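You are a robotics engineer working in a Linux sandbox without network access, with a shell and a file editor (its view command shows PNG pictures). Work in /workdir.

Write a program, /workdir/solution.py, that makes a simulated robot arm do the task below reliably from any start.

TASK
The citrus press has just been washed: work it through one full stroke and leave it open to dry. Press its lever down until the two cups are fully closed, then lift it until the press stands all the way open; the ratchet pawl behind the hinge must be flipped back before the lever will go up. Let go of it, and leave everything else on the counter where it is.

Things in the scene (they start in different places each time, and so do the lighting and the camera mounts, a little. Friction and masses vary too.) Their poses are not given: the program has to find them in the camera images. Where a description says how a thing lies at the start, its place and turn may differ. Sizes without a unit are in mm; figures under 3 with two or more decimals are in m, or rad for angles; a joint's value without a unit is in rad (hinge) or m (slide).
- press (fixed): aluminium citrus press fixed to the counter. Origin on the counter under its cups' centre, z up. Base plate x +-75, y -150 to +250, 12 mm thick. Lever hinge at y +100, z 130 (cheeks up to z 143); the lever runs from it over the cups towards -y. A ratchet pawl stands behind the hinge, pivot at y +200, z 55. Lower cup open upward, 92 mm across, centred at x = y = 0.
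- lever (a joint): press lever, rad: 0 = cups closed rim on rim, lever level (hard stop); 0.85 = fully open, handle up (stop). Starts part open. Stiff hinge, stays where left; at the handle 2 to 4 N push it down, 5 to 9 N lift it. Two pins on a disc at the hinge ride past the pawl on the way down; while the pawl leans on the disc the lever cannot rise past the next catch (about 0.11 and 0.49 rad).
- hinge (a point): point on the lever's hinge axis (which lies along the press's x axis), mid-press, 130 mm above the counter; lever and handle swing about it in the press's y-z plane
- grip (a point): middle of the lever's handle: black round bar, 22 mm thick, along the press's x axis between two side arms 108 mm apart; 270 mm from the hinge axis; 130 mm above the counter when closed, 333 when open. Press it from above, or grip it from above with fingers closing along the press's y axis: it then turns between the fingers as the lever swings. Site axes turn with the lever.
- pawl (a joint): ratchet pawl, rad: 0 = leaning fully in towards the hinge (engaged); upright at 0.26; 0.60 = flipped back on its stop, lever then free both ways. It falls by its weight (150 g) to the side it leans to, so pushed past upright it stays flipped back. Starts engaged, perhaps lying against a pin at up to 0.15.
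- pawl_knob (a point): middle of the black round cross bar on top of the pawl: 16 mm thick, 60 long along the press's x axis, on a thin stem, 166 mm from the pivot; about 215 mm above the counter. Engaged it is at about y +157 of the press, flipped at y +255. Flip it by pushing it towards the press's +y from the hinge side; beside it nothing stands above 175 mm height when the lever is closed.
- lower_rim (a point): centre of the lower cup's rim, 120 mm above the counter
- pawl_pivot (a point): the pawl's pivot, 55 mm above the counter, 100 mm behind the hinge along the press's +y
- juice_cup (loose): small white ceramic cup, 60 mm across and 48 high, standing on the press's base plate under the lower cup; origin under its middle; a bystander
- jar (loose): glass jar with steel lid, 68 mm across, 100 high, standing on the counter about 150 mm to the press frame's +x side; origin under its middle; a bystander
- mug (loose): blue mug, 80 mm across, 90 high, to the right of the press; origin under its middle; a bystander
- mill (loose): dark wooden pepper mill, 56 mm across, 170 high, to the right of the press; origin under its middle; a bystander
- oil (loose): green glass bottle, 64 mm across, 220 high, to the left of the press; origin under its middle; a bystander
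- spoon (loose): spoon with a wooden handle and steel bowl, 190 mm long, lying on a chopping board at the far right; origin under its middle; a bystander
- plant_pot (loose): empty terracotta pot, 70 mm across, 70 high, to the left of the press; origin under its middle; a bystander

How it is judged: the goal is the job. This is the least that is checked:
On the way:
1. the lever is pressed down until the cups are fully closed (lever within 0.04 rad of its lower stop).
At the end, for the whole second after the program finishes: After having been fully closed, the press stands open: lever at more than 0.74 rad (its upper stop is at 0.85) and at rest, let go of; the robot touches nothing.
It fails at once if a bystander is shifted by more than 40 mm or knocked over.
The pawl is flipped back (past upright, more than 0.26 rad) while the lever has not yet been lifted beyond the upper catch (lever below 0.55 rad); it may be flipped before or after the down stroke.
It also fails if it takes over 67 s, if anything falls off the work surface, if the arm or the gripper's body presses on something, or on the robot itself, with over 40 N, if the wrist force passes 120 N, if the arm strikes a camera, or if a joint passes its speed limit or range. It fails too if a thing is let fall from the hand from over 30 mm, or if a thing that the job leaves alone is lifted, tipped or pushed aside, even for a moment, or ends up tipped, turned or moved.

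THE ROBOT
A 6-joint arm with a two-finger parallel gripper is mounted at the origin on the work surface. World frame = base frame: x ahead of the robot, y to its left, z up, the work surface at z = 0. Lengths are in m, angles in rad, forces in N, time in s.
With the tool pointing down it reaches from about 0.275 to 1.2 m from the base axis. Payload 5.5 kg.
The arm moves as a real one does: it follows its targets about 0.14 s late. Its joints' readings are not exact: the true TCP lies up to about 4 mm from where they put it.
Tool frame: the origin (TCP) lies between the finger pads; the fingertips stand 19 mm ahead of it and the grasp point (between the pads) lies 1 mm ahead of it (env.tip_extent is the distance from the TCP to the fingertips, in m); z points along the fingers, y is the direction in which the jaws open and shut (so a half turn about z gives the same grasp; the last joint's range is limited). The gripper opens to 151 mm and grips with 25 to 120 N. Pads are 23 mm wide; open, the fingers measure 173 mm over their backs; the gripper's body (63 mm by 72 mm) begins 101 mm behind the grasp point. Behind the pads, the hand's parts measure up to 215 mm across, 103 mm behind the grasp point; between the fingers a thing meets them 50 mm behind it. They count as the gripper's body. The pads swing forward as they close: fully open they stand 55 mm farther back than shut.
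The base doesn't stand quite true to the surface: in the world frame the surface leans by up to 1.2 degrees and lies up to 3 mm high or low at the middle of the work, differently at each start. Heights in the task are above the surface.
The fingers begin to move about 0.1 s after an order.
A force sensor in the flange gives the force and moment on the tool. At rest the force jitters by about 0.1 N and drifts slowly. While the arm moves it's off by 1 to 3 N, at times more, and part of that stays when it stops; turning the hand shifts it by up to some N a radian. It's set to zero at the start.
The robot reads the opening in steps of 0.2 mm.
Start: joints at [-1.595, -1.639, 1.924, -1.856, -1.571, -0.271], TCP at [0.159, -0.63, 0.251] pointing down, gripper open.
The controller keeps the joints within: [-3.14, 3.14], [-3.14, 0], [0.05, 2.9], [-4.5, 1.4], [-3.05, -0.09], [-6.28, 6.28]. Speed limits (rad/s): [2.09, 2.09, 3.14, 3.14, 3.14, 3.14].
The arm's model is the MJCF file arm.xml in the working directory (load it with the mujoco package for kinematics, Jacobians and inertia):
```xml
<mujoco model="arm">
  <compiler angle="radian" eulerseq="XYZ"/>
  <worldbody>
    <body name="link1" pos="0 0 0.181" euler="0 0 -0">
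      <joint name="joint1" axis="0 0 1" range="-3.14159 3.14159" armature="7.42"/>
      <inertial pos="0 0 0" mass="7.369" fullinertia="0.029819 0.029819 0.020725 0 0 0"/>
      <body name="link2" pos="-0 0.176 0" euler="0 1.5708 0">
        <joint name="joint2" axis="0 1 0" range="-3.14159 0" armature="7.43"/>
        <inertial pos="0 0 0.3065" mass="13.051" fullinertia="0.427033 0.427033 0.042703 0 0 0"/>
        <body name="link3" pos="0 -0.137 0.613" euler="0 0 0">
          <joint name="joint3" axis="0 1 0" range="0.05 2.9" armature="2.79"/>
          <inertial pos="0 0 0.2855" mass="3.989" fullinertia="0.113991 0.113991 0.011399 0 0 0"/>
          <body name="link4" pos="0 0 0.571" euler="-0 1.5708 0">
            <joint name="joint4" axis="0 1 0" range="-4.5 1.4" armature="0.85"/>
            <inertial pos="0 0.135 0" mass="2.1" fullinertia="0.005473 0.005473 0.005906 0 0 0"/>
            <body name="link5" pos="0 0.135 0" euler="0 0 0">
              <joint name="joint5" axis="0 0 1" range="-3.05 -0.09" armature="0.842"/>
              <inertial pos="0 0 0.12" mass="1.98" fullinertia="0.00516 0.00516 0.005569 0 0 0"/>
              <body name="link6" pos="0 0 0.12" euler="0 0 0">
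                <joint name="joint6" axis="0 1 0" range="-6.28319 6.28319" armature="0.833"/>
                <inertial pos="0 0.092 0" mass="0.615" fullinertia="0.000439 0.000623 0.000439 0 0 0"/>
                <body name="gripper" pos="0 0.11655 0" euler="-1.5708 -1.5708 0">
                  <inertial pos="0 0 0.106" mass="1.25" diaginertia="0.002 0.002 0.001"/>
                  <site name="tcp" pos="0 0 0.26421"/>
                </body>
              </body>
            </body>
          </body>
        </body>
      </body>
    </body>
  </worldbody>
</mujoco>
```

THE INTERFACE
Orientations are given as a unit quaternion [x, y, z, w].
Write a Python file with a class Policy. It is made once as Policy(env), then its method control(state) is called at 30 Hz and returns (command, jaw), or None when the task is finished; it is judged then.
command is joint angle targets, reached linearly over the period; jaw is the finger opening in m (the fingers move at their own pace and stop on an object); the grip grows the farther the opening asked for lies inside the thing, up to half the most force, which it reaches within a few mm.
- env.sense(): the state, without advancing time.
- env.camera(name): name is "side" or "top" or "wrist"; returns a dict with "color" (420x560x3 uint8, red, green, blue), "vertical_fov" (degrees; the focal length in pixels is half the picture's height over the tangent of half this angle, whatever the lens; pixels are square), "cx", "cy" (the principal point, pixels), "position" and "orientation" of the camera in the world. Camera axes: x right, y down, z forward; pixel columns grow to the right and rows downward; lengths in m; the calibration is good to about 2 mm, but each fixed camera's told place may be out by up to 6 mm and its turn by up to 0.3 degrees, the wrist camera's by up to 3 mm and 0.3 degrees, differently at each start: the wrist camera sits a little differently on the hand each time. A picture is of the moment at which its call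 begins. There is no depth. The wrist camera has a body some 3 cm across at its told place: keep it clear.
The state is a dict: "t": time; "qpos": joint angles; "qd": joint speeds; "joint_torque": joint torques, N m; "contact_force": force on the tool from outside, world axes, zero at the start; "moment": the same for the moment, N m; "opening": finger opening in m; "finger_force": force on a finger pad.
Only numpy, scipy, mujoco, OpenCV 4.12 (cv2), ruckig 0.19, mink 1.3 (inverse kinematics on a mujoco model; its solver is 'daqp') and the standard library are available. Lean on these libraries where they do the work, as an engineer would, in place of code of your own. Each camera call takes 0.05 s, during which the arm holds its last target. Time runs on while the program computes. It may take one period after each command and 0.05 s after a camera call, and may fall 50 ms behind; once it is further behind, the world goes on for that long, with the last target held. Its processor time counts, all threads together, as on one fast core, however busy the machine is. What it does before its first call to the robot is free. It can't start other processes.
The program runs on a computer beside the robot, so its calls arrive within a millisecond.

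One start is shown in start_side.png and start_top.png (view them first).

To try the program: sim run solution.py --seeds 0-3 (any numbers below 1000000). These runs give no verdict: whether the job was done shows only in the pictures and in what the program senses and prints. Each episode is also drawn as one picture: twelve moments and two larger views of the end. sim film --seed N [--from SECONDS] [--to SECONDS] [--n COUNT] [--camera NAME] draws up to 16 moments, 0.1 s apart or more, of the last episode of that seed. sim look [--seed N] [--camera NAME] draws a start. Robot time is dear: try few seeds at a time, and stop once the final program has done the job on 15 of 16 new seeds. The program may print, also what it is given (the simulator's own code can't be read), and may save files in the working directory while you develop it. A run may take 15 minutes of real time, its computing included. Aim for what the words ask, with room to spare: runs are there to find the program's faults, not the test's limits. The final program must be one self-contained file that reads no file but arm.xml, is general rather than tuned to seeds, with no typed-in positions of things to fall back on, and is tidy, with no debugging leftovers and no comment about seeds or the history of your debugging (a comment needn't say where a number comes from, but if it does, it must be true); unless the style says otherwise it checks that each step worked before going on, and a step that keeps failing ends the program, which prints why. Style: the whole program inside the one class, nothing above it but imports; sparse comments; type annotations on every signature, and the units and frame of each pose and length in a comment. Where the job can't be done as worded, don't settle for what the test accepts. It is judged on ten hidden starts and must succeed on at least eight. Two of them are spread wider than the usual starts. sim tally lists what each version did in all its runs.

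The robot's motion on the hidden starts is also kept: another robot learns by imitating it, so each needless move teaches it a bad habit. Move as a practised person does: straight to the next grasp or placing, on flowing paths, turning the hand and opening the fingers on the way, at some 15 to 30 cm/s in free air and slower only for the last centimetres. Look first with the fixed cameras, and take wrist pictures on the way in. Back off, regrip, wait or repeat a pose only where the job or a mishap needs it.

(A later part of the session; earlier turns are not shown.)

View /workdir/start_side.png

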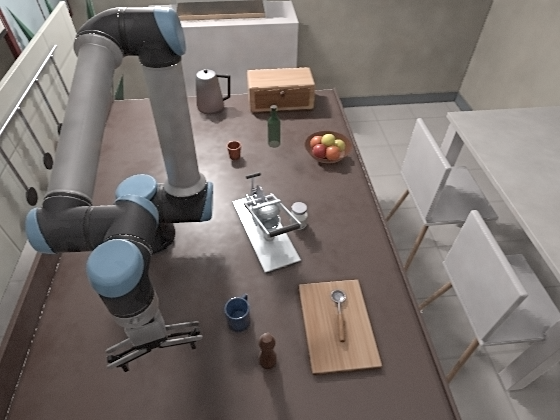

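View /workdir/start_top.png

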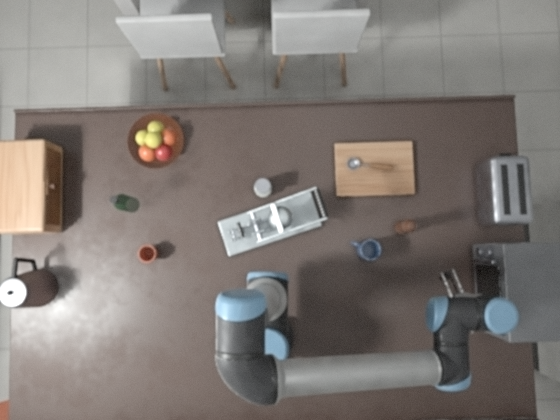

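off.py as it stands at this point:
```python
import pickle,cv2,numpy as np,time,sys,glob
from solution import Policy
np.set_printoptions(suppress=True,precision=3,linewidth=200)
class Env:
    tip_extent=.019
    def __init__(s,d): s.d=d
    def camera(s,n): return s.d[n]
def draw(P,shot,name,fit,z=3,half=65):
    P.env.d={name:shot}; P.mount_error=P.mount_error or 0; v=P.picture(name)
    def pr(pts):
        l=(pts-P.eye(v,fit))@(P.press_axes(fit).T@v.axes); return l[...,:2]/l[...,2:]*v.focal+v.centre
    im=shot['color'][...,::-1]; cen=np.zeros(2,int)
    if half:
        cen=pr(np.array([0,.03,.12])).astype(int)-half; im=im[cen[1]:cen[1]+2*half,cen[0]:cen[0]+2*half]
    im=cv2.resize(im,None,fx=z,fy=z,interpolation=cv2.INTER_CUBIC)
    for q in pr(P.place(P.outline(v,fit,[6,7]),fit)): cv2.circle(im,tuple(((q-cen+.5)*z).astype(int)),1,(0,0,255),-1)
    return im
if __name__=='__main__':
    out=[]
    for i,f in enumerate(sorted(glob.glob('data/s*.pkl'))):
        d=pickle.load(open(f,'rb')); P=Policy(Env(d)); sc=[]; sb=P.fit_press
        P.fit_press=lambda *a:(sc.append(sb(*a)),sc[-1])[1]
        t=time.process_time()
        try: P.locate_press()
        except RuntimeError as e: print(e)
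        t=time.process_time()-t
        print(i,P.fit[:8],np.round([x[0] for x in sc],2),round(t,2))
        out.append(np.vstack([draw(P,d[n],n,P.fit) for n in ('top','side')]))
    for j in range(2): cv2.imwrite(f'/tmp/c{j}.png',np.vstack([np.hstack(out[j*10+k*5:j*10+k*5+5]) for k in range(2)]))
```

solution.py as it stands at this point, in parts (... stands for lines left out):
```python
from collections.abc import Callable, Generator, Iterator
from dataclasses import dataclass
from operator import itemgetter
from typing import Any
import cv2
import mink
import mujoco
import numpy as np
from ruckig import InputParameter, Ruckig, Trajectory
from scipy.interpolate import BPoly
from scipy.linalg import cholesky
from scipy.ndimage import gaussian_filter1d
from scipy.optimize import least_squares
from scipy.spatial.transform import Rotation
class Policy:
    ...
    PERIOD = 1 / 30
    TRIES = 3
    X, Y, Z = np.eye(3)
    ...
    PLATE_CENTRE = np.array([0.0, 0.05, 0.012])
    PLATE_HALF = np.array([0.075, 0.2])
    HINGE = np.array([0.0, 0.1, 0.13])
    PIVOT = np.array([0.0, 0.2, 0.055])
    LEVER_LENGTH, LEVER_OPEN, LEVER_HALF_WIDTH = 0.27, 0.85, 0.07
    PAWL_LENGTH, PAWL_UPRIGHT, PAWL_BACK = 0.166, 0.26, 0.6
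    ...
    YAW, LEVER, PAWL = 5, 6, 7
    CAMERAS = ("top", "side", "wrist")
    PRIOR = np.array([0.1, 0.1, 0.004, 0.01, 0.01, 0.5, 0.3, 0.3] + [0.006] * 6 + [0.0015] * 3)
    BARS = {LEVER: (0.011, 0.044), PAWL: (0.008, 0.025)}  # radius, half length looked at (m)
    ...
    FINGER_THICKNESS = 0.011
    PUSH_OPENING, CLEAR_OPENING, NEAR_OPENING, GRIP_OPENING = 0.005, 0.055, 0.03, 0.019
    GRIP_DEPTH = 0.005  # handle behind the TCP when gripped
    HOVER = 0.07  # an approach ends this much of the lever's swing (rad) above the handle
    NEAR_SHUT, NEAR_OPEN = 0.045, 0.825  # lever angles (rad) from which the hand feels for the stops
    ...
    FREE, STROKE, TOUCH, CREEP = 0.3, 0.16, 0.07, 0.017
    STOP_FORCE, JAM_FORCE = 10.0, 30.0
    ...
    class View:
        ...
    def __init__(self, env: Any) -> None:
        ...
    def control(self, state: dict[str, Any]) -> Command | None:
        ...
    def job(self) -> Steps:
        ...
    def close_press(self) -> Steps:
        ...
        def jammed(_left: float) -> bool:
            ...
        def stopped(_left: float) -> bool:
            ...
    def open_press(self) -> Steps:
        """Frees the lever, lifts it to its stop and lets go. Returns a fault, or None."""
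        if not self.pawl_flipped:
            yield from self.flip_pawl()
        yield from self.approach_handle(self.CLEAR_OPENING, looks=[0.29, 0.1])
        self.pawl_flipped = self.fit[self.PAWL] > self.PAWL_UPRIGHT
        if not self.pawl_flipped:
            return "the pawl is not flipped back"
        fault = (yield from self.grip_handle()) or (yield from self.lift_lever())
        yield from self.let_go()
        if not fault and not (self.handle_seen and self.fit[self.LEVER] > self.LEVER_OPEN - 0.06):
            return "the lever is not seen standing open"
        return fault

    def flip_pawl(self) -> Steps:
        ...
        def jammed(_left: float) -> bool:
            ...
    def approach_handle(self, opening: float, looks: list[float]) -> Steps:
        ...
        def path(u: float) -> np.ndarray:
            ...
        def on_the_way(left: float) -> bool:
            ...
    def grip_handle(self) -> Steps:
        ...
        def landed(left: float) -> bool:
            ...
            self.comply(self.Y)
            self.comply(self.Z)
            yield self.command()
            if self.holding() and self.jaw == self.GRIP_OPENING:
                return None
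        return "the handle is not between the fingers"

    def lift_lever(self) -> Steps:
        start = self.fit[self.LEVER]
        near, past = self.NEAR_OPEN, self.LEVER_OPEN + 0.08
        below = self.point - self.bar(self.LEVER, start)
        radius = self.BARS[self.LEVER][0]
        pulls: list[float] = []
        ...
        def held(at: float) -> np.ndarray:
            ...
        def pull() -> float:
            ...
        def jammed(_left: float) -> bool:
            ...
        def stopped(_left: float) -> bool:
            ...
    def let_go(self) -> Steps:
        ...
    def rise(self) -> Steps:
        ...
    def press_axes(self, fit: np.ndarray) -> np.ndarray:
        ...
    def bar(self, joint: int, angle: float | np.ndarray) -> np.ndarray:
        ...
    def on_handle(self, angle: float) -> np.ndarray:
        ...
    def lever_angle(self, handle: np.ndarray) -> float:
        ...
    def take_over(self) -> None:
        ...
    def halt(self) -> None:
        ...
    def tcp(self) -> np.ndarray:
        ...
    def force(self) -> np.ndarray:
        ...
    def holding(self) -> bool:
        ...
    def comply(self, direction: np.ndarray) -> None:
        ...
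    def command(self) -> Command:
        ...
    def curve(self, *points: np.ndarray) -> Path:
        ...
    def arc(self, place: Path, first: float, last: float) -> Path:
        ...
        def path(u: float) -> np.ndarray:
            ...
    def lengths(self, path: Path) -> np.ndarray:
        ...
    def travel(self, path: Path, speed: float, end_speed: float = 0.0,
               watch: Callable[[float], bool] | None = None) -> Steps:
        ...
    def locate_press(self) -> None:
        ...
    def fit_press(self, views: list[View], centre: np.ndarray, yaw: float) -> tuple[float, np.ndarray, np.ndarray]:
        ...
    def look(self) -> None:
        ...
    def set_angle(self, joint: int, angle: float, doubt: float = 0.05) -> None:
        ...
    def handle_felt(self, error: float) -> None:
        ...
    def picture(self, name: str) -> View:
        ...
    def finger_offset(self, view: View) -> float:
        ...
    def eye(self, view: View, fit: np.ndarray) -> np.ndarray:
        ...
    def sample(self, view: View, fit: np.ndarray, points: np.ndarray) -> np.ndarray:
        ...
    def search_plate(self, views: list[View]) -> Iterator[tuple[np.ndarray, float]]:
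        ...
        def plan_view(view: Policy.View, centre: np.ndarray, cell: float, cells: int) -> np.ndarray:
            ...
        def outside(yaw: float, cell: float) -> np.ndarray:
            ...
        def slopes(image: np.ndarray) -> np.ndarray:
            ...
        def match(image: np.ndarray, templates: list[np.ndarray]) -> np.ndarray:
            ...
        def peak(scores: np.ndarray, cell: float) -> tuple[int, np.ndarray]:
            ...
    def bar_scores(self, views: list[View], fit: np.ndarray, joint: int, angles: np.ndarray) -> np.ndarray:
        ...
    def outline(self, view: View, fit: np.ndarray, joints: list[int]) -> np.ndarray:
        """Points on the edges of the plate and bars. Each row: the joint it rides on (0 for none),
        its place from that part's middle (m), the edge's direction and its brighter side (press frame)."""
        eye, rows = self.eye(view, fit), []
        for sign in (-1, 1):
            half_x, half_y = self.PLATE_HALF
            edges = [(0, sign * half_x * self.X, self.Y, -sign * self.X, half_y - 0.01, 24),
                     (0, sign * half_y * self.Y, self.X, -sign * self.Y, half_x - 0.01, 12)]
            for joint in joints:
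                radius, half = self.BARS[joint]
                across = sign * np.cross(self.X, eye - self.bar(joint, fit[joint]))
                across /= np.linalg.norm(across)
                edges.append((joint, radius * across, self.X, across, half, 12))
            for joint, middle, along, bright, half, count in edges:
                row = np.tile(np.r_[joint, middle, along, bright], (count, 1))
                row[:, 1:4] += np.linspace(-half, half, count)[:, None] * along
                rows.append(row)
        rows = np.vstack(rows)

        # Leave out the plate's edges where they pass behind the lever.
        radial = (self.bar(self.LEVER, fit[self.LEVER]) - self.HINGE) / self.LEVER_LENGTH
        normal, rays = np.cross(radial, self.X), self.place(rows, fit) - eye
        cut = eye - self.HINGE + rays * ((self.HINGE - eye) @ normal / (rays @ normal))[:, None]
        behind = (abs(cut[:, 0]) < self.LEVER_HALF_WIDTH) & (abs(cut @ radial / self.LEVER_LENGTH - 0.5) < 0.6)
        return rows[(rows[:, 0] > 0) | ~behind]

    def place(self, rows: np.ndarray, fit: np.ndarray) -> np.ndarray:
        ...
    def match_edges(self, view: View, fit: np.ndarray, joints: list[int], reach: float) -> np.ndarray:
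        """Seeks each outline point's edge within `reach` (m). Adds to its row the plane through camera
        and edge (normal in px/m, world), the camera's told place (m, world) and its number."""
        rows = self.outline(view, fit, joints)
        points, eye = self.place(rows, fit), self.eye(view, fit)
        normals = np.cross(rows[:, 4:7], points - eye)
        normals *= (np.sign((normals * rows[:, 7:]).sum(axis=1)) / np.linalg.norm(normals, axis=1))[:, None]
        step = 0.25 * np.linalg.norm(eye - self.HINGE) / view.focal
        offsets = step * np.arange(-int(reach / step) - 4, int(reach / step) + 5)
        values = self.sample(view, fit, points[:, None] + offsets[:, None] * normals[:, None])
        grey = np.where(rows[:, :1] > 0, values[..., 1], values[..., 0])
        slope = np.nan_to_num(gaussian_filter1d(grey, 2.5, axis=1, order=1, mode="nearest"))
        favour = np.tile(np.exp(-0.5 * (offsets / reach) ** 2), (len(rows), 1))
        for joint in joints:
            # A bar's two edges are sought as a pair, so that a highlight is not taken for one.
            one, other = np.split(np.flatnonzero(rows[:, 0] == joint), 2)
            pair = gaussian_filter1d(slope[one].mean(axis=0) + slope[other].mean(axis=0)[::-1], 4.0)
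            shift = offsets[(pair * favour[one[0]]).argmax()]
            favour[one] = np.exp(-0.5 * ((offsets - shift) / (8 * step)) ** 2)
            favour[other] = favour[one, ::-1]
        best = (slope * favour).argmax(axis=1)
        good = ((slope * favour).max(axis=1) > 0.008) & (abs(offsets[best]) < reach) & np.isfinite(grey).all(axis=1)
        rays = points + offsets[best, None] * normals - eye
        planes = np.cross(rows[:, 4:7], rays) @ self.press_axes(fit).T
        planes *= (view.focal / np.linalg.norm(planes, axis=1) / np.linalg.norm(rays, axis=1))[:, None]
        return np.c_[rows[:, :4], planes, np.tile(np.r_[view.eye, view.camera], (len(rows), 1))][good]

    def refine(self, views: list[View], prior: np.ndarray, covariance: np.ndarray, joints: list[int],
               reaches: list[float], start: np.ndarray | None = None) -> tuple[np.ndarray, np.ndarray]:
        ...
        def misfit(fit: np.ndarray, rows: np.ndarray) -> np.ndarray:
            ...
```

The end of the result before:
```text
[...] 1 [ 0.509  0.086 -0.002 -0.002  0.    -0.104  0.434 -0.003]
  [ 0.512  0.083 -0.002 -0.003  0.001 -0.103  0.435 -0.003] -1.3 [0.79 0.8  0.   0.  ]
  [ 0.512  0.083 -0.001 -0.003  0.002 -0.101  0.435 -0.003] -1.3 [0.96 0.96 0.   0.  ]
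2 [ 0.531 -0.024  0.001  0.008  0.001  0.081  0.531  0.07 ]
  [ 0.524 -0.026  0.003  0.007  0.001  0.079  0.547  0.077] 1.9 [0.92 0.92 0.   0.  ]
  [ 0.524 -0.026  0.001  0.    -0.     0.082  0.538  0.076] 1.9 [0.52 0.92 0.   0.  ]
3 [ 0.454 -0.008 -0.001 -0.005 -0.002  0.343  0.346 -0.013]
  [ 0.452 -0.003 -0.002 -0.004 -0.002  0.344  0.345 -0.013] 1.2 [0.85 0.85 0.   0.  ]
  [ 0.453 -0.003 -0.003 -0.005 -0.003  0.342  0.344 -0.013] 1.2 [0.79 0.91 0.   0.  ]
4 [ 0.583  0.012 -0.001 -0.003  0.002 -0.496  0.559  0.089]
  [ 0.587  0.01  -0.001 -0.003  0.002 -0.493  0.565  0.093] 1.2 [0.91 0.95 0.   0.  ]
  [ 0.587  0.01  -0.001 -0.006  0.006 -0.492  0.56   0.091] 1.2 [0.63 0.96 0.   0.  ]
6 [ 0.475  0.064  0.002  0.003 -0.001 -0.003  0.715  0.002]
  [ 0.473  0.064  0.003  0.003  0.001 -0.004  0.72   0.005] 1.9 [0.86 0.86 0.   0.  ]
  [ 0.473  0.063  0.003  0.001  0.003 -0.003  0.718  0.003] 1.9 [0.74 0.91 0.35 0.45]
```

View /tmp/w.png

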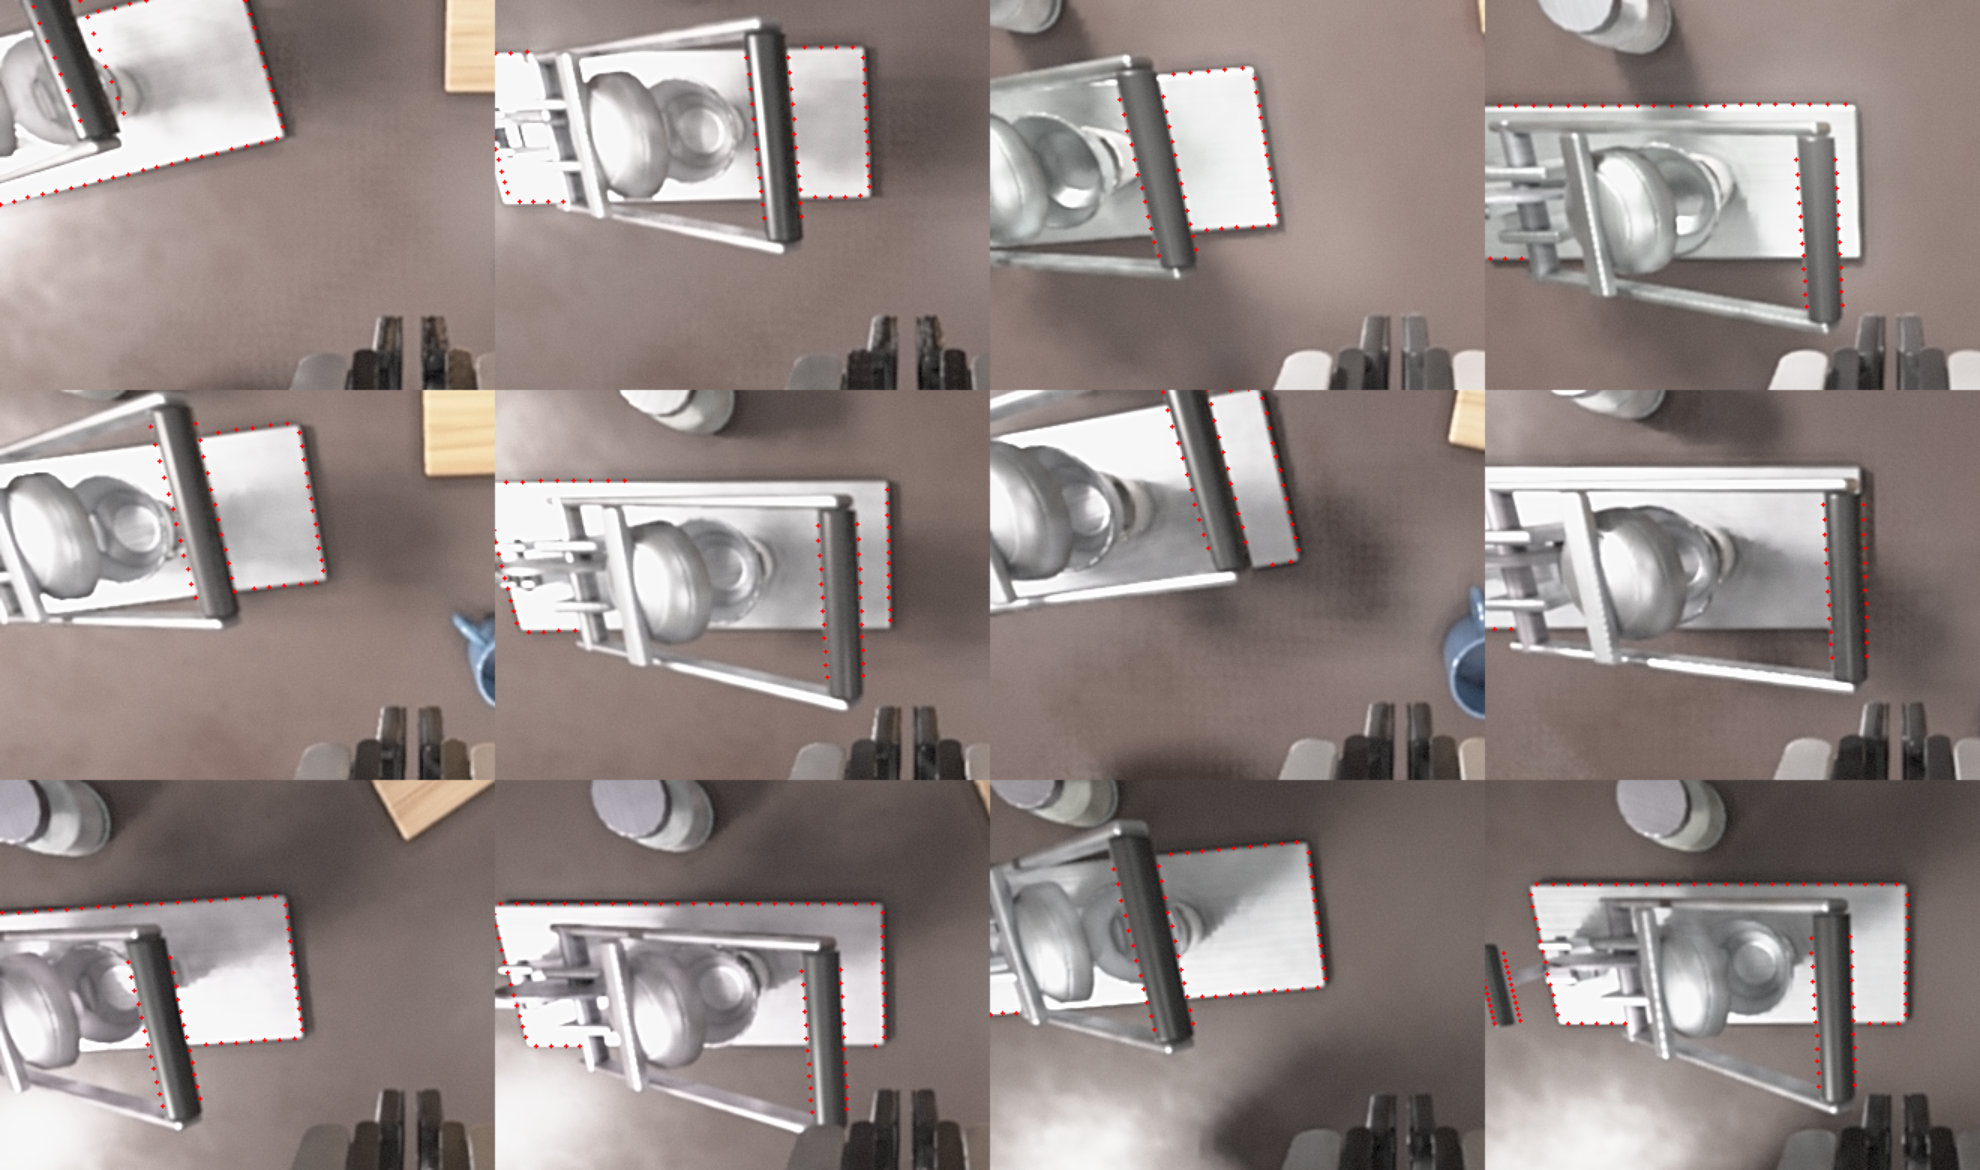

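```bash
cd /workdir; cat > ev.py <<'E'
import pickle,sys,numpy as np,glob
from off import Env
src=open('solution.py').read()
def ev(name,t):
    g={}; exec(t,g); out=[]
    for f in sorted(glob.glob('logs/r*.pkl')):
        D=pickle.load(open(f,'rb')); P=g['Policy'](Env(dict(D['shots']))); P.locate_press()
        for l in D['looks'][:2]:
            P.state=[x for x in D['log'] if x['t']==l['t']][0]; P.env.d={'wrist':l['shot']}; P.look()
        P.aim=P.fit.copy(); P.state=[x for x in D['log'] if x['ph']=='flip_pawl'][0]
        z=P.tcp()[2]-.160; y=np.nan
        L=[x for x in D['log'] if x['ph']=='lift_lever']
        if L: P.state=L[8]; y=P.tcp()[1]+.170
        out.append((z*1e3,y*1e3))
    print(name,np.round(np.array(out).T,1).tolist())
ev('now',src)
b=src.replace("        rays = points + offsets[best, None] * normals - eye\n","""        found = offsets[best]
        for joint in joints:
            one, other = np.split(np.flatnonzero(rows[:, 0] == joint), 2)
            found[np.r_[one, other]] -= np.median((found[one] + found[other]) / 2)
        rays = points + found[:, None] * normals - eye
""")
ev('nowidth',b)
for n,t in (('now',src),('nowidth',b)):
  ev(n+' lin',t.replace("gaussian_filter1d(grey,","gaussian_filter1d(np.exp(grey-np.nanmean(grey,axis=1,keepdims=True)),"))
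  ev(n+' r10',t.replace("radius * across, self.X","(radius-.001) * across, self.X"))
E
python -W ignore ev.py
```

```text
now [[8.7, 2.2, -1.8, 1.4, 4.8, 1.3], [nan, 0.2, -0.8, 0.6, -0.0, -0.0]]
nowidth [[4.3, 0.8, -3.2, 1.5, 3.9, 0.3], [nan, 0.5, 0.1, 0.5, 0.3, 0.4]]
now lin [[1.6, 2.3, -1.6, 0.7, 6.1, 1.5], [nan, 0.0, -1.5, -0.5, -1.1, -0.7]]
now r10 [[6.2, 0.9, -2.9, 1.6, 3.9, 0.4], [nan, 0.7, 0.1, 0.7, 0.5, 0.3]]
nowidth lin [[2.1, 1.2, -4.2, 0.4, 5.3, 1.1], [nan, 0.4, -0.6, -0.4, -0.8, -0.5]]
nowidth r10 [[5.0, -0.3, -3.3, 2.0, 3.9, 0.5], [nan, 0.1, 0.3, 0.3, 0.4, 0.4]]
```

```bash
cd /workdir; python - <<'E'
t=open('solution.py').read()
t=t.replace("edges.append((joint, radius * across, self.X, across, half, 12))","edges.append((joint, (radius - 0.001) * across, self.X, across, half, 12))  # dark bars look thin")
open('solution.py','w').write(t)
E
cat solution.py; awk 'length>120' solution.py
```

```text
from collections.abc import Callable, Generator, Iterator
from dataclasses import dataclass
from operator import itemgetter
from typing import Any

import cv2
import mink
import mujoco
import numpy as np
from ruckig import InputParameter, Ruckig, Trajectory
from scipy.interpolate import BPoly
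from scipy.linalg import cholesky
from scipy.ndimage import gaussian_filter1d
from scipy.optimize import least_squares
from scipy.spatial.transform import Rotation


class Policy:
    """Presses the lever shut with the fingertips, flips the pawl, then grips and lifts the lever.

    Lengths are in m, angles in rad, forces in N, times in s. Points are in the press frame
    (origin on the counter under the cups, +y from handle to pawl, z up) unless marked world.
    """

    Command = tuple[np.ndarray, float]  # joint targets (rad), finger opening (m)
    Steps = Generator[Command, None, Any]
    Path = Callable[[float], np.ndarray]  # 0..1 -> TCP position (m, press frame)

    PERIOD = 1 / 30
    TRIES = 3
    X, Y, Z = np.eye(3)

    # The press (m, rad, press frame).
    PLATE_CENTRE = np.array([0.0, 0.05, 0.012])
    PLATE_HALF = np.array([0.075, 0.2])
    HINGE = np.array([0.0, 0.1, 0.13])
    PIVOT = np.array([0.0, 0.2, 0.055])
    LEVER_LENGTH, LEVER_OPEN, LEVER_HALF_WIDTH = 0.27, 0.85, 0.07
    PAWL_LENGTH, PAWL_UPRIGHT, PAWL_BACK = 0.166, 0.26, 0.6

    # The estimate: press origin (m, world), its lean about world x and y and its yaw (rad),
    # lever and pawl angles (rad), then the error in each camera's told place (m, world).
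    YAW, LEVER, PAWL = 5, 6, 7
    CAMERAS = ("top", "side", "wrist")
    PRIOR = np.array([0.1, 0.1, 0.004, 0.01, 0.01, 0.5, 0.3, 0.3] + [0.006] * 6 + [0.0015] * 3)
    BARS = {LEVER: (0.011, 0.044), PAWL: (0.008, 0.025)}  # radius, half length looked at (m)

    # The hand (m).
    FINGER_THICKNESS = 0.011
    PUSH_OPENING, CLEAR_OPENING, NEAR_OPENING, GRIP_OPENING = 0.005, 0.055, 0.03, 0.019
    GRIP_DEPTH = 0.005  # handle behind the TCP when gripped

    HOVER = 0.07  # an approach ends this much of the lever's swing (rad) above the handle
    NEAR_SHUT, NEAR_OPEN = 0.045, 0.825  # lever angles (rad) from which the hand feels for the stops

    # Speeds (m/s) and forces (N).
    FREE, STROKE, TOUCH, CREEP = 0.3, 0.16, 0.07, 0.017
    STOP_FORCE, JAM_FORCE = 10.0, 30.0

    @dataclass
    class View:
        camera: int
        image: np.ndarray  # two channels: plate stands out bright; bars stand out dark
        eye: np.ndarray  # m, world
        axes: np.ndarray  # camera to world
        focal: float  # px
        centre: np.ndarray  # px

    def __init__(self, env: Any) -> None:
        cv2.setNumThreads(1)
        self.env = env
        model = mujoco.MjModel.from_xml_path("arm.xml")
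        self.target = mink.Configuration(model)
        self.measured = mink.Configuration(model)
        self.task = mink.FrameTask("tcp", "site", position_cost=1.0, orientation_cost=1.0)
        self.limits = [mink.ConfigurationLimit(model)]
        self.fit = np.zeros(len(self.PRIOR))
        self.covariance = np.diag(self.PRIOR**2)
        self.aim = self.fit.copy()  # follows the fit smoothly; paths are laid out in it
        self.handle_seen = False  # in the latest wrist picture
        self.pawl_flipped = False
        self.mount_error: float | None = None  # m, along the wrist camera's x
        self.point = np.zeros(3)  # TCP target (m, press frame)
        self.give = np.zeros(3)  # yielded to contact forces (m, press frame)
        self.speed = 0.0  # m/s along the path
        self.clock = 0.0  # s into the present path
        self.heading = 0.0  # hand's yaw (rad, world)
        self.half_turns = 0
        self.jaw = self.PUSH_OPENING
        self.tare = np.zeros(3)  # N, world
        self.state: dict[str, Any] = {}
        self.script = self.job()

    def control(self, state: dict[str, Any]) -> Command | None:
        self.state = state
        try:
            return next(self.script, None)
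        except RuntimeError as error:
            print(f"Giving up: {error}.")
            return None

    # ---- The job ----

    def job(self) -> Steps:
        self.locate_press()
        self.take_over()
        for step in (self.close_press, self.open_press):
            for _ in range(self.TRIES):
                fault = yield from step()
                if not fault:
                    break
                print(f"{step.__name__}: {fault}.")
            else:
                raise RuntimeError(fault)
        print("The press was closed fully and now stands open.")

    def close_press(self) -> Steps:
        """Pushes the handle down to its stop. Returns a fault, or None."""
        self.jaw = self.PUSH_OPENING
        yield from self.approach_handle(self.PUSH_OPENING, looks=[0.16, 0.06])
        if not self.handle_seen:
            yield from self.rise()
            return "the wrist camera does not see the handle"
        self.tare = self.state["contact_force"]

        def jammed(_left: float) -> bool:
            return self.force()[2] > self.JAM_FORCE

        def stopped(_left: float) -> bool:
            return self.force()[2] > self.STOP_FORCE

        stroke = self.arc(self.on_handle, self.aim[self.LEVER] + self.HOVER, self.NEAR_SHUT)
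        hit = ((yield from self.travel(stroke, self.STROKE, self.CREEP, jammed))
               or (yield from self.travel(self.arc(self.on_handle, self.NEAR_SHUT, -0.06), self.CREEP, 0.0, stopped)))
        height = self.tcp()[2] - self.on_handle(0.0)[2]
        angle = np.arcsin(height / self.LEVER_LENGTH)
        if hit and angle < 0.06:
            self.set_angle(self.LEVER, 0.0, doubt=0.003)
            self.handle_felt(height)
            self.halt()
            return None
        self.set_angle(self.LEVER, max(angle, 0.0))
        self.halt()
        yield from self.rise()
        return f"the lever stuck at {angle:.2f} rad" if hit else "the lever's stop was not felt"

    def open_press(self) -> Steps:
        """Frees the lever, lifts it to its stop and lets go. Returns a fault, or None."""
        if not self.pawl_flipped:
            yield from self.flip_pawl()
        yield from self.approach_handle(self.CLEAR_OPENING, looks=[0.29, 0.1])
        self.pawl_flipped = self.fit[self.PAWL] > self.PAWL_UPRIGHT
        if not self.pawl_flipped:
            return "the pawl is not flipped back"
        fault = (yield from self.grip_handle()) or (yield from self.lift_lever())
        yield from self.let_go()
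        if not fault and not (self.handle_seen and self.fit[self.LEVER] > self.LEVER_OPEN - 0.06):
            return "the lever is not seen standing open"
        return fault

    def flip_pawl(self) -> Steps:
        """Carries the knob well past upright on the back of a finger."""
        self.jaw = self.PUSH_OPENING
        reach = self.BARS[self.PAWL][0] + self.FINGER_THICKNESS + self.PUSH_OPENING / 2
        behind = self.Z * (self.env.tip_extent - 0.012) - self.Y * reach
        near = self.bar(self.PAWL, 0.0) + behind - 0.005 * self.Y
        far = self.bar(self.PAWL, self.PAWL_BACK - 0.13) + behind
        over = self.Z * max(near[2] + 0.02, self.point[2])
        path = self.curve(self.point, self.point * (1 - self.Z) + over, over, near - 0.05 * self.Y, near)

        def jammed(_left: float) -> bool:
            return self.force()[1] < -self.JAM_FORCE / 2

        if not (yield from self.travel(path, self.FREE, self.TOUCH * 1.4, jammed)):
            yield from self.travel(self.curve(near, far), self.TOUCH * 1.4, 0.0, jammed)
        self.set_angle(self.PAWL, self.PAWL_BACK)

    def approach_handle(self, opening: float, looks: list[float]) -> Steps:
        """Swoops to just above the handle, turning the hand, setting the fingers to `opening` (m)
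        and taking wrist pictures at `looks` (m) before arrival."""
        start, heading = self.point.copy(), self.heading

        def path(u: float) -> np.ndarray:
            end = self.on_handle(self.aim[self.LEVER] + self.HOVER)
            leave = start + 0.3 * (end - start)
            leave[2] = max(start[2], end[2]) + 0.04
            return self.curve(start, leave, end + 0.13 * self.Z, end + 0.06 * self.Z, end)(u)

        length = self.lengths(path)[-1]

        def on_the_way(left: float) -> bool:
            share = np.clip((length - left) / (0.85 * length), 0.0, 1.0)
            share = share * share * (3 - 2 * share)
            self.heading = heading + share * (self.aim[self.YAW] + np.pi * self.half_turns - heading)
            if share > 0.04:
                self.jaw = opening
            if looks and left < looks[0]:
                looks.pop(0)
                self.look()
            return False

        yield from self.travel(path, self.FREE, self.TOUCH, on_the_way)

    def grip_handle(self) -> Steps:
        self.tare = self.state["contact_force"]
        grasp = self.bar(self.LEVER, self.fit[self.LEVER]) - self.GRIP_DEPTH * self.Z

        def landed(left: float) -> bool:
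            if left < 0.012:
                self.jaw = self.NEAR_OPENING
            return self.force()[2] > self.STOP_FORCE

        if (yield from self.travel(self.curve(self.point, grasp), self.STROKE, 0.0, landed)):
            return "the fingers landed on something"
        for _ in range(round(1.5 / self.PERIOD)):
            self.jaw = max(self.jaw - 0.04 * self.PERIOD, self.GRIP_OPENING)
            self.comply(self.Y)
            self.comply(self.Z)
            yield self.command()
            if self.holding() and self.jaw == self.GRIP_OPENING:
                return None
        return "the handle is not between the fingers"

    def lift_lever(self) -> Steps:
        start = self.fit[self.LEVER]
        near, past = self.NEAR_OPEN, self.LEVER_OPEN + 0.08
        below = self.point - self.bar(self.LEVER, start)
        radius = self.BARS[self.LEVER][0]
        pulls: list[float] = []
        angle = start

        def held(at: float) -> np.ndarray:
            # The turning handle rolls down the pads, so the hand rises that much further.
            return self.bar(self.LEVER, at) + below + radius * (at - start) * self.Z

        def pull() -> float:
            nonlocal angle
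            angle = self.lever_angle(self.tcp() - held(angle) + self.bar(self.LEVER, angle))
            radial = (self.bar(self.LEVER, angle) - self.HINGE) / self.LEVER_LENGTH
            self.comply(radial)
            self.comply(self.X)
            return -self.force() @ np.cross(radial, self.X)

        def jammed(_left: float) -> bool:
            pulls.append(pull())
            return pulls[-1] > self.JAM_FORCE or not self.holding()

        def stopped(_left: float) -> bool:
            return pull() > np.median(pulls[-20:]) + self.STOP_FORCE or not self.holding()

        hit = ((yield from self.travel(self.arc(held, start, near), self.STROKE, self.CREEP, jammed))
               or (yield from self.travel(self.arc(held, near, past), self.CREEP, 0.0, stopped)))
        self.set_angle(self.LEVER, min(angle, self.LEVER_OPEN))
        if not self.holding():
            return "the handle slipped out"
        if hit and angle < self.LEVER_OPEN - 0.06:
            self.pawl_flipped = False
            return f"the lever stuck at {angle:.2f} rad"
        return None

    def let_go(self) -> Steps:
        self.halt()
        self.jaw = self.CLEAR_OPENING
        for _ in range(round(1.0 / self.PERIOD)):
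            yield self.command()
            if self.state["opening"] > 2 * self.BARS[self.LEVER][0] + 0.008:
                break
        else:
            raise RuntimeError("the fingers do not open")
        yield from self.rise()
        self.look()

    def rise(self) -> Steps:
        yield from self.travel(self.curve(self.point, self.point + 0.07 * self.Z), self.FREE)

    # ---- Geometry of the press ----

    def press_axes(self, fit: np.ndarray) -> np.ndarray:
        """Rotation from the press frame to the world."""
        return cv2.Rodrigues(np.array([fit[3], fit[4], 0.0]))[0] @ cv2.Rodrigues(fit[self.YAW] * self.Z)[0]

    def bar(self, joint: int, angle: float | np.ndarray) -> np.ndarray:
        """Middle of the lever's handle or the pawl's knob (m, press frame) at the joint's angle."""
        angle = np.asarray(angle)[..., None]
        if joint == self.LEVER:
            return self.HINGE + self.LEVER_LENGTH * (np.sin(angle) * self.Z - np.cos(angle) * self.Y)
        lean = angle - self.PAWL_UPRIGHT
        return self.PIVOT + self.PAWL_LENGTH * (np.sin(lean) * self.Y + np.cos(lean) * self.Z)

    def on_handle(self, angle: float) -> np.ndarray:
        """TCP (m, press frame) with the fingertips on the handle, which rolls across them as it turns."""
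        radius = self.BARS[self.LEVER][0]
        return self.bar(self.LEVER, angle) + (radius + self.env.tip_extent) * self.Z + radius * (angle - 0.25) * self.Y

    def lever_angle(self, handle: np.ndarray) -> float:
        """Lever angle (rad) that puts the handle at this point (m, press frame)."""
        return float(np.arctan2(handle[2] - self.HINGE[2], self.HINGE[1] - handle[1]))

    # ---- Motion ----

    def take_over(self) -> None:
        """Starts from the arm's pose, and picks the grasp that needs the least turn of the wrist."""
        self.halt()
        self.target.update(self.state["qpos"])
        hand = self.target.get_transform_frame_to_world("tcp", "site").as_matrix()
        self.heading = np.arctan2(hand[1, 0], hand[0, 0])
        swing = np.arctan2(self.fit[1], self.fit[0]) - np.arctan2(hand[1, 3], hand[0, 3])
        self.half_turns = round((self.heading + swing - self.fit[self.YAW]) / np.pi)

    def halt(self) -> None:
        """Takes the load off: the target becomes the place where the hand is."""
        self.aim = self.fit.copy()
        self.point, self.give = self.tcp(), np.zeros(3)
        self.speed = self.clock = 0.0

    def tcp(self) -> np.ndarray:
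        """Measured TCP position (m, press frame)."""
        self.measured.update(self.state["qpos"])
        position = self.measured.get_transform_frame_to_world("tcp", "site").translation()
        return (position - self.aim[:3]) @ self.press_axes(self.aim)

    def force(self) -> np.ndarray:
        """Force on the hand (N, press frame)."""
        return (self.state["contact_force"] - self.tare) @ self.press_axes(self.aim)

    def holding(self) -> bool:
        return self.state["finger_force"] > 10.0 and abs(self.state["opening"] - 2 * self.BARS[self.LEVER][0]) < 0.005

    def comply(self, direction: np.ndarray) -> None:
        """Yields to the force along a unit direction (press frame), beyond the sensor's error."""
        force = self.force() @ direction
        speed = np.clip(0.0002 * (force - np.clip(force, -3.0, 3.0)), -0.02, 0.02)
        self.give = self.give + speed * self.PERIOD * direction

    def command(self) -> Command:
        self.aim += 0.25 * (self.fit - self.aim)
        position = self.aim[:3] + self.press_axes(self.aim) @ (self.point + self.give)
< truncated lines 338-377 >
... = path(np.interp(done, lengths, np.linspace(0.0, 1.0, len(lengths))))
            yield self.command()
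            self.clock += self.PERIOD
        self.point, self.speed = path(1.0), end_speed
        self.clock -= profile.duration
        return False

    # ---- Vision ----

    def locate_press(self) -> None:
        """Finds the press and its two joint angles with the fixed cameras."""
        for _ in range(self.TRIES):
            views = [self.picture("top"), self.picture("side")]
            fits = []
            for centre, yaw in self.search_plate(views):
                fits += [self.fit_press(views, centre, yaw), self.fit_press(views, centre, yaw + np.pi)]
                if max(fit[0] for fit in fits) > 0.5:
                    break
            score, self.fit, self.covariance = max(fits, key=itemgetter(0))
            if score > 0.3:
                return
        raise RuntimeError("the fixed cameras do not show the press")

    def fit_press(self, views: list[View], centre: np.ndarray, yaw: float) -> tuple[float, np.ndarray, np.ndarray]:
        """From the plate's rough centre (m, world) and yaw (rad): a score, an estimate and its covariance."""
        guess, covariance = np.zeros(len(self.PRIOR)), np.diag(self.PRIOR**2)
        guess[self.YAW], guess[self.LEVER] = yaw, self.LEVER_OPEN / 2
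        guess[:3] = centre - self.press_axes(guess) @ self.PLATE_CENTRE
        fit, _ = self.refine(views, guess, covariance, [], reaches=[0.014])
        for joint, limit in ((self.LEVER, self.LEVER_OPEN), (self.PAWL, self.PAWL_UPRIGHT)):
            angles = np.arange(-0.02, limit, 0.01)
            fit[joint] = guess[joint] = angles[self.bar_scores(views, fit, joint, angles).argmax()]
        fit, covariance = self.refine(views, guess, covariance, list(self.BARS), reaches=[0.01, 0.006], start=fit)
        return np.mean([self.bar_scores(views, fit, joint, fit[[joint]]) for joint in self.BARS]), fit, covariance

    def look(self) -> None:
        """Improves the estimate with a wrist picture."""
        views = [self.picture("wrist")]
        found = []
        for joint, limit in ((self.LEVER, self.LEVER_OPEN), (self.PAWL, self.PAWL_BACK)):
            angles = np.r_[self.fit[joint], np.arange(-0.02, limit + 0.03, 0.01)]
            scores = self.bar_scores(views, self.fit, joint, angles)
            if scores.max() > 0.45:
                found.append(joint)
                if scores.max() > scores[0] + 0.2:
                    self.set_angle(joint, angles[scores.argmax()])
        self.handle_seen = self.LEVER in found
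        self.fit, self.covariance = self.refine(views, self.fit, self.covariance, found, reaches=[0.01, 0.005, 0.003])

    def set_angle(self, joint: int, angle: float, doubt: float = 0.05) -> None:
        """Replaces a joint's estimated angle (rad), good to about `doubt` (rad)."""
        self.fit[joint] = angle
        self.covariance[joint, :] = self.covariance[:, joint] = 0.0
        self.covariance[joint, joint] = doubt**2

    def handle_felt(self, error: float) -> None:
        """Kalman update: the handle was touched this much (m) higher than estimated."""
        arm = self.press_axes(self.fit) @ self.bar(self.LEVER, self.fit[self.LEVER])
        slope = np.zeros(len(self.fit))
        slope[2:5] = 1.0, arm[1], -arm[0]
        gain = self.covariance @ slope / (slope @ self.covariance @ slope + 0.001**2)
        self.fit = self.fit + gain * error
        self.covariance = self.covariance - np.outer(gain, slope @ self.covariance)

    def picture(self, name: str) -> View:
        shot = self.env.camera(name)
        red, green, _ = cv2.split(np.log(shot["color"].astype(np.float32) + 30.0))
        # The glossy bars can be as bright as the counter, but lack its red tint.
        image = np.dstack([green, green + 7.0 * cv2.blur(red - green, (3, 3))])
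        focal = len(image) / 2 / np.tan(np.radians(shot["vertical_fov"]) / 2)
        view = self.View(self.CAMERAS.index(name), image, np.array(shot["position"]),
                         Rotation.from_quat(shot["orientation"]).as_matrix(), focal,
                         np.array([shot["cx"], shot["cy"]]))
        if name == "wrist":
            if self.mount_error is None:
                self.mount_error = self.finger_offset(view)
            view.eye -= self.mount_error * view.axes[:, 0]
            image[200:, 205:345] = image[226:, 135:420] = image[270:] = np.nan  # the hand
        return view

    def finger_offset(self, view: View) -> float:
        """How far (m, wrist camera's x) the shut fingers' mirror line shows from where the TCP should."""
        tcp = (self.aim[:3] + self.press_axes(self.aim) @ self.tcp() - view.eye) @ view.axes
        expected = tcp[:2] / tcp[2] * view.focal + view.centre
        column, row = np.round(expected).astype(int)
        edges = cv2.Sobel(view.image[row - 23:row + 27, column - 50:column + 51, 0], cv2.CV_32F, 1, 0)
        likeness = cv2.matchTemplate(edges, -edges[:, 14:-14][:, ::-1], cv2.TM_CCORR_NORMED)[0]
        if likeness.max() < 0.25:
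            return 0.0
        return (column + (likeness.argmax() - 14) / 2 - expected[0]) * tcp[2] / view.focal

    def eye(self, view: View, fit: np.ndarray) -> np.ndarray:
        """The camera's place (m, press frame)."""
        return (view.eye + fit[8:].reshape(-1, 3)[view.camera] - fit[:3]) @ self.press_axes(fit)

    def sample(self, view: View, fit: np.ndarray, points: np.ndarray) -> np.ndarray:
        """The image's two channels at points (m, press frame); NaN where the picture does not show them."""
        local = (points.reshape(-1, points.shape[-2], 3) - self.eye(view, fit)) @ (self.press_axes(fit).T @ view.axes)
        pixels = (local[..., :2] / local[..., 2:] * view.focal + view.centre).astype(np.float32)
        values = cv2.remap(view.image, pixels, None, cv2.INTER_LINEAR, borderValue=(np.nan, np.nan))
        return values.reshape(*points.shape[:-1], 2)

    def search_plate(self, views: list[View]) -> Iterator[tuple[np.ndarray, float]]:
        """Guesses, best first, at the plate's centre (m, world) and its yaw (rad) up to a half turn."""
        world = np.zeros(len(self.PRIOR))

        def plan_view(view: Policy.View, centre: np.ndarray, cell: float, cells: int) -> np.ndarray:
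            ticks = cell * np.arange(-cells, cells + 1)
            return self.sample(view, world, centre + ticks[:, None] * self.X + ticks[:, None, None] * self.Y)[..., 0]

        def outside(yaw: float, cell: float) -> np.ndarray:
            cells = int(0.24 / cell)
            x, y = np.meshgrid(*[cell * np.arange(-cells, cells + 1)] * 2)
            across, along = x * np.cos(yaw) + y * np.sin(yaw), y * np.cos(yaw) - x * np.sin(yaw)
            return np.maximum(abs(across) - self.PLATE_HALF[0], abs(along) - self.PLATE_HALF[1])

        def slopes(image: np.ndarray) -> np.ndarray:
            return np.nan_to_num(np.dstack(np.gradient(image))).astype(np.float32)

        def match(image: np.ndarray, templates: list[np.ndarray]) -> np.ndarray:
            return np.array([cv2.matchTemplate(image, template, cv2.TM_CCORR) for template in templates])

        def peak(scores: np.ndarray, cell: float) -> tuple[int, np.ndarray]:
            index, row, column = np.unravel_index(scores.argmax(), scores.shape)
            scores[:, max(row - 8, 0):row + 9, max(column - 8, 0):column + 9] = -np.inf
            return index, cell * np.array([column - scores.shape[2] // 2, row - scores.shape[1] // 2, 0.0])

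        # Bright oblongs anywhere ahead of the robot, then the outline of each in both pictures.
        ahead = 0.72 * self.X + self.PLATE_CENTRE * self.Z  # m, world
        rough_yaws = np.radians(np.arange(-90, 90, 10))
        templates = []
        for yaw in rough_yaws:
            distance = outside(yaw, 0.015)
            inner, ring = abs(distance + 0.02) < 0.02, abs(distance - 0.015) < 0.015
            templates.append((inner / inner.sum() - ring / ring.sum()).astype(np.float32))
        image = plan_view(views[0], ahead, 0.015, 48)
        oblongs = match(np.nan_to_num(image, nan=np.nanmedian(image)), templates)
        for _ in range(4):
            index, shift = peak(oblongs, 0.015)
            centre, yaws = ahead + shift, rough_yaws[index] + np.radians(np.arange(-16, 17, 2))
            edges = [slopes(plan_view(view, centre, 0.006, 48)) for view in views]
            image = sum(edge / np.hypot(np.linalg.norm(edge, axis=2, keepdims=True), 0.05) for edge in edges)
            templates = [slopes(np.clip(0.5 - outside(yaw, 0.006) / 0.006, 0.0, 1.0)) for yaw in yaws]
            index, shift = peak(match(image, templates), 0.006)
            yield centre + shift, yaws[index]

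    def bar_scores(self, views: list[View], fit: np.ndarray, joint: int, angles: np.ndarray) -> np.ndarray:
        """How clearly, up to 1, a dark bar shows at each of the joint's angles (rad)."""
        radius, half = self.BARS[joint]
        centres = self.bar(joint, angles)
        scores = np.zeros(len(angles))
        for view in views:
            across = np.cross(self.X, self.eye(view, fit) - centres)
            across *= radius / np.linalg.norm(across, axis=1, keepdims=True)
            section = centres[:, None] + np.array([-1.6, -0.5, 0.5, 1.6])[:, None] * across[:, None]
            grey = self.sample(view, fit, section[:, :, None] + np.linspace(-half, half, 12)[:, None] * self.X)[..., 1]
            contrast = np.tanh((grey[:, [0, 3]] - grey[:, [1, 2]]) / 0.3)
            sides = np.nansum(contrast, axis=2) / np.maximum(np.isfinite(contrast).sum(axis=2), 7)
            scores += (sides.min(axis=1) + sides.mean(axis=1)) / 2
        return scores / len(views)

    def outline(self, view: View, fit: np.ndarray, joints: list[int]) -> np.ndarray:
        """Points on the edges of the plate and bars. Each row: the joint it rides on (0 for none),
        its place from that part's middle (m), the edge's direction and its brighter side (press frame)."""
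        eye, rows = self.eye(view, fit), []
        for sign in (-1, 1):
            half_x, half_y = self.PLATE_HALF
            edges = [(0, sign * half_x * self.X, self.Y, -sign * self.X, half_y - 0.01, 24),
                     (0, sign * half_y * self.Y, self.X, -sign * self.Y, half_x - 0.01, 12)]
            for joint in joints:
                radius, half = self.BARS[joint]
                across = sign * np.cross(self.X, eye - self.bar(joint, fit[joint]))
                across /= np.linalg.norm(across)
                edges.append((joint, (radius - 0.001) * across, self.X, across, half, 12))  # dark bars look thin
            for joint, middle, along, bright, half, count in edges:
                row = np.tile(np.r_[joint, middle, along, bright], (count, 1))
                row[:, 1:4] += np.linspace(-half, half, count)[:, None] * along
                rows.append(row)
        rows = np.vstack(rows)

        # Leave out the plate's edges where they pass behind the lever.
        radial = (self.bar(self.LEVER, fit[self.LEVER]) - self.HINGE) / self.LEVER_LENGTH
        normal, rays = np.cross(radial, self.X), self.place(rows, fit) - eye
        cut = eye - self.HINGE + rays * ((self.HINGE - eye) @ normal / (rays @ normal))[:, None]
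        behind = (abs(cut[:, 0]) < self.LEVER_HALF_WIDTH) & (abs(cut @ radial / self.LEVER_LENGTH - 0.5) < 0.6)
        return rows[(rows[:, 0] > 0) | ~behind]

    def place(self, rows: np.ndarray, fit: np.ndarray) -> np.ndarray:
        """Where outline points lie (m, press frame)."""
        middles = np.zeros((self.PAWL + 1, 3))
        middles[0] = self.PLATE_CENTRE
        for joint in self.BARS:
            middles[joint] = self.bar(joint, fit[joint])
        return middles[rows[:, 0].astype(int)] + rows[:, 1:4]

    def match_edges(self, view: View, fit: np.ndarray, joints: list[int], reach: float) -> np.ndarray:
        """Seeks each outline point's edge within `reach` (m). Adds to its row the plane through camera
        and edge (normal in px/m, world), the camera's told place (m, world) and its number."""
        rows = self.outline(view, fit, joints)
        points, eye = self.place(rows, fit), self.eye(view, fit)
        normals = np.cross(rows[:, 4:7], points - eye)
        normals *= (np.sign((normals * rows[:, 7:]).sum(axis=1)) / np.linalg.norm(normals, axis=1))[:, None]
        step = 0.25 * np.linalg.norm(eye - self.HINGE) / view.focal
        offsets = step * np.arange(-int(reach / step) - 4, int(reach / step) + 5)
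        values = self.sample(view, fit, points[:, None] + offsets[:, None] * normals[:, None])
        grey = np.where(rows[:, :1] > 0, values[..., 1], values[..., 0])
        slope = np.nan_to_num(gaussian_filter1d(grey, 2.5, axis=1, order=1, mode="nearest"))
        favour = np.tile(np.exp(-0.5 * (offsets / reach) ** 2), (len(rows), 1))
        for joint in joints:
            # A bar's two edges are sought as a pair, so that a highlight is not taken for one.
            one, other = np.split(np.flatnonzero(rows[:, 0] == joint), 2)
            pair = gaussian_filter1d(slope[one].mean(axis=0) + slope[other].mean(axis=0)[::-1], 4.0)
            shift = offsets[(pair * favour[one[0]]).argmax()]
            favour[one] = np.exp(-0.5 * ((offsets - shift) / (8 * step)) ** 2)
            favour[other] = favour[one, ::-1]
        best = (slope * favour).argmax(axis=1)
        good = ((slope * favour).max(axis=1) > 0.008) & (abs(offsets[best]) < reach) & np.isfinite(grey).all(axis=1)
        rays = points + offsets[best, None] * normals - eye
        planes = np.cross(rows[:, 4:7], rays) @ self.press_axes(fit).T
        planes *= (view.focal / np.linalg.norm(planes, axis=1) / np.linalg.norm(rays, axis=1))[:, None]
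        return np.c_[rows[:, :4], planes, np.tile(np.r_[view.eye, view.camera], (len(rows), 1))][good]

    def refine(self, views: list[View], prior: np.ndarray, covariance: np.ndarray, joints: list[int],
               reaches: list[float], start: np.ndarray | None = None) -> tuple[np.ndarray, np.ndarray]:
        """The estimate and its covariance, after fitting the model to edges within `reaches` (m)."""
        weights = cholesky(np.linalg.inv(covariance))

        def misfit(fit: np.ndarray, rows: np.ndarray) -> np.ndarray:
            points = fit[:3] + self.place(rows, fit) @ self.press_axes(fit).T
            eyes = rows[:, 7:10] + fit[8:].reshape(-1, 3)[rows[:, 10].astype(int)]
            pixels = ((points - eyes) * rows[:, 4:7]).sum(axis=1)
            return np.r_[weights @ (fit - prior), 0.7 * pixels / (1 + pixels**2) ** 0.3]

        fit = prior if start is None else start
        for reach in reaches:
            rows = np.vstack([self.match_edges(view, fit, joints, reach) for view in views])
            result = least_squares(misfit, fit, x_scale=self.PRIOR, ftol=0.01, max_nfev=6, args=(rows,))
            fit = result.x
        return fit, np.linalg.inv(result.jac.T @ result.jac)
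```

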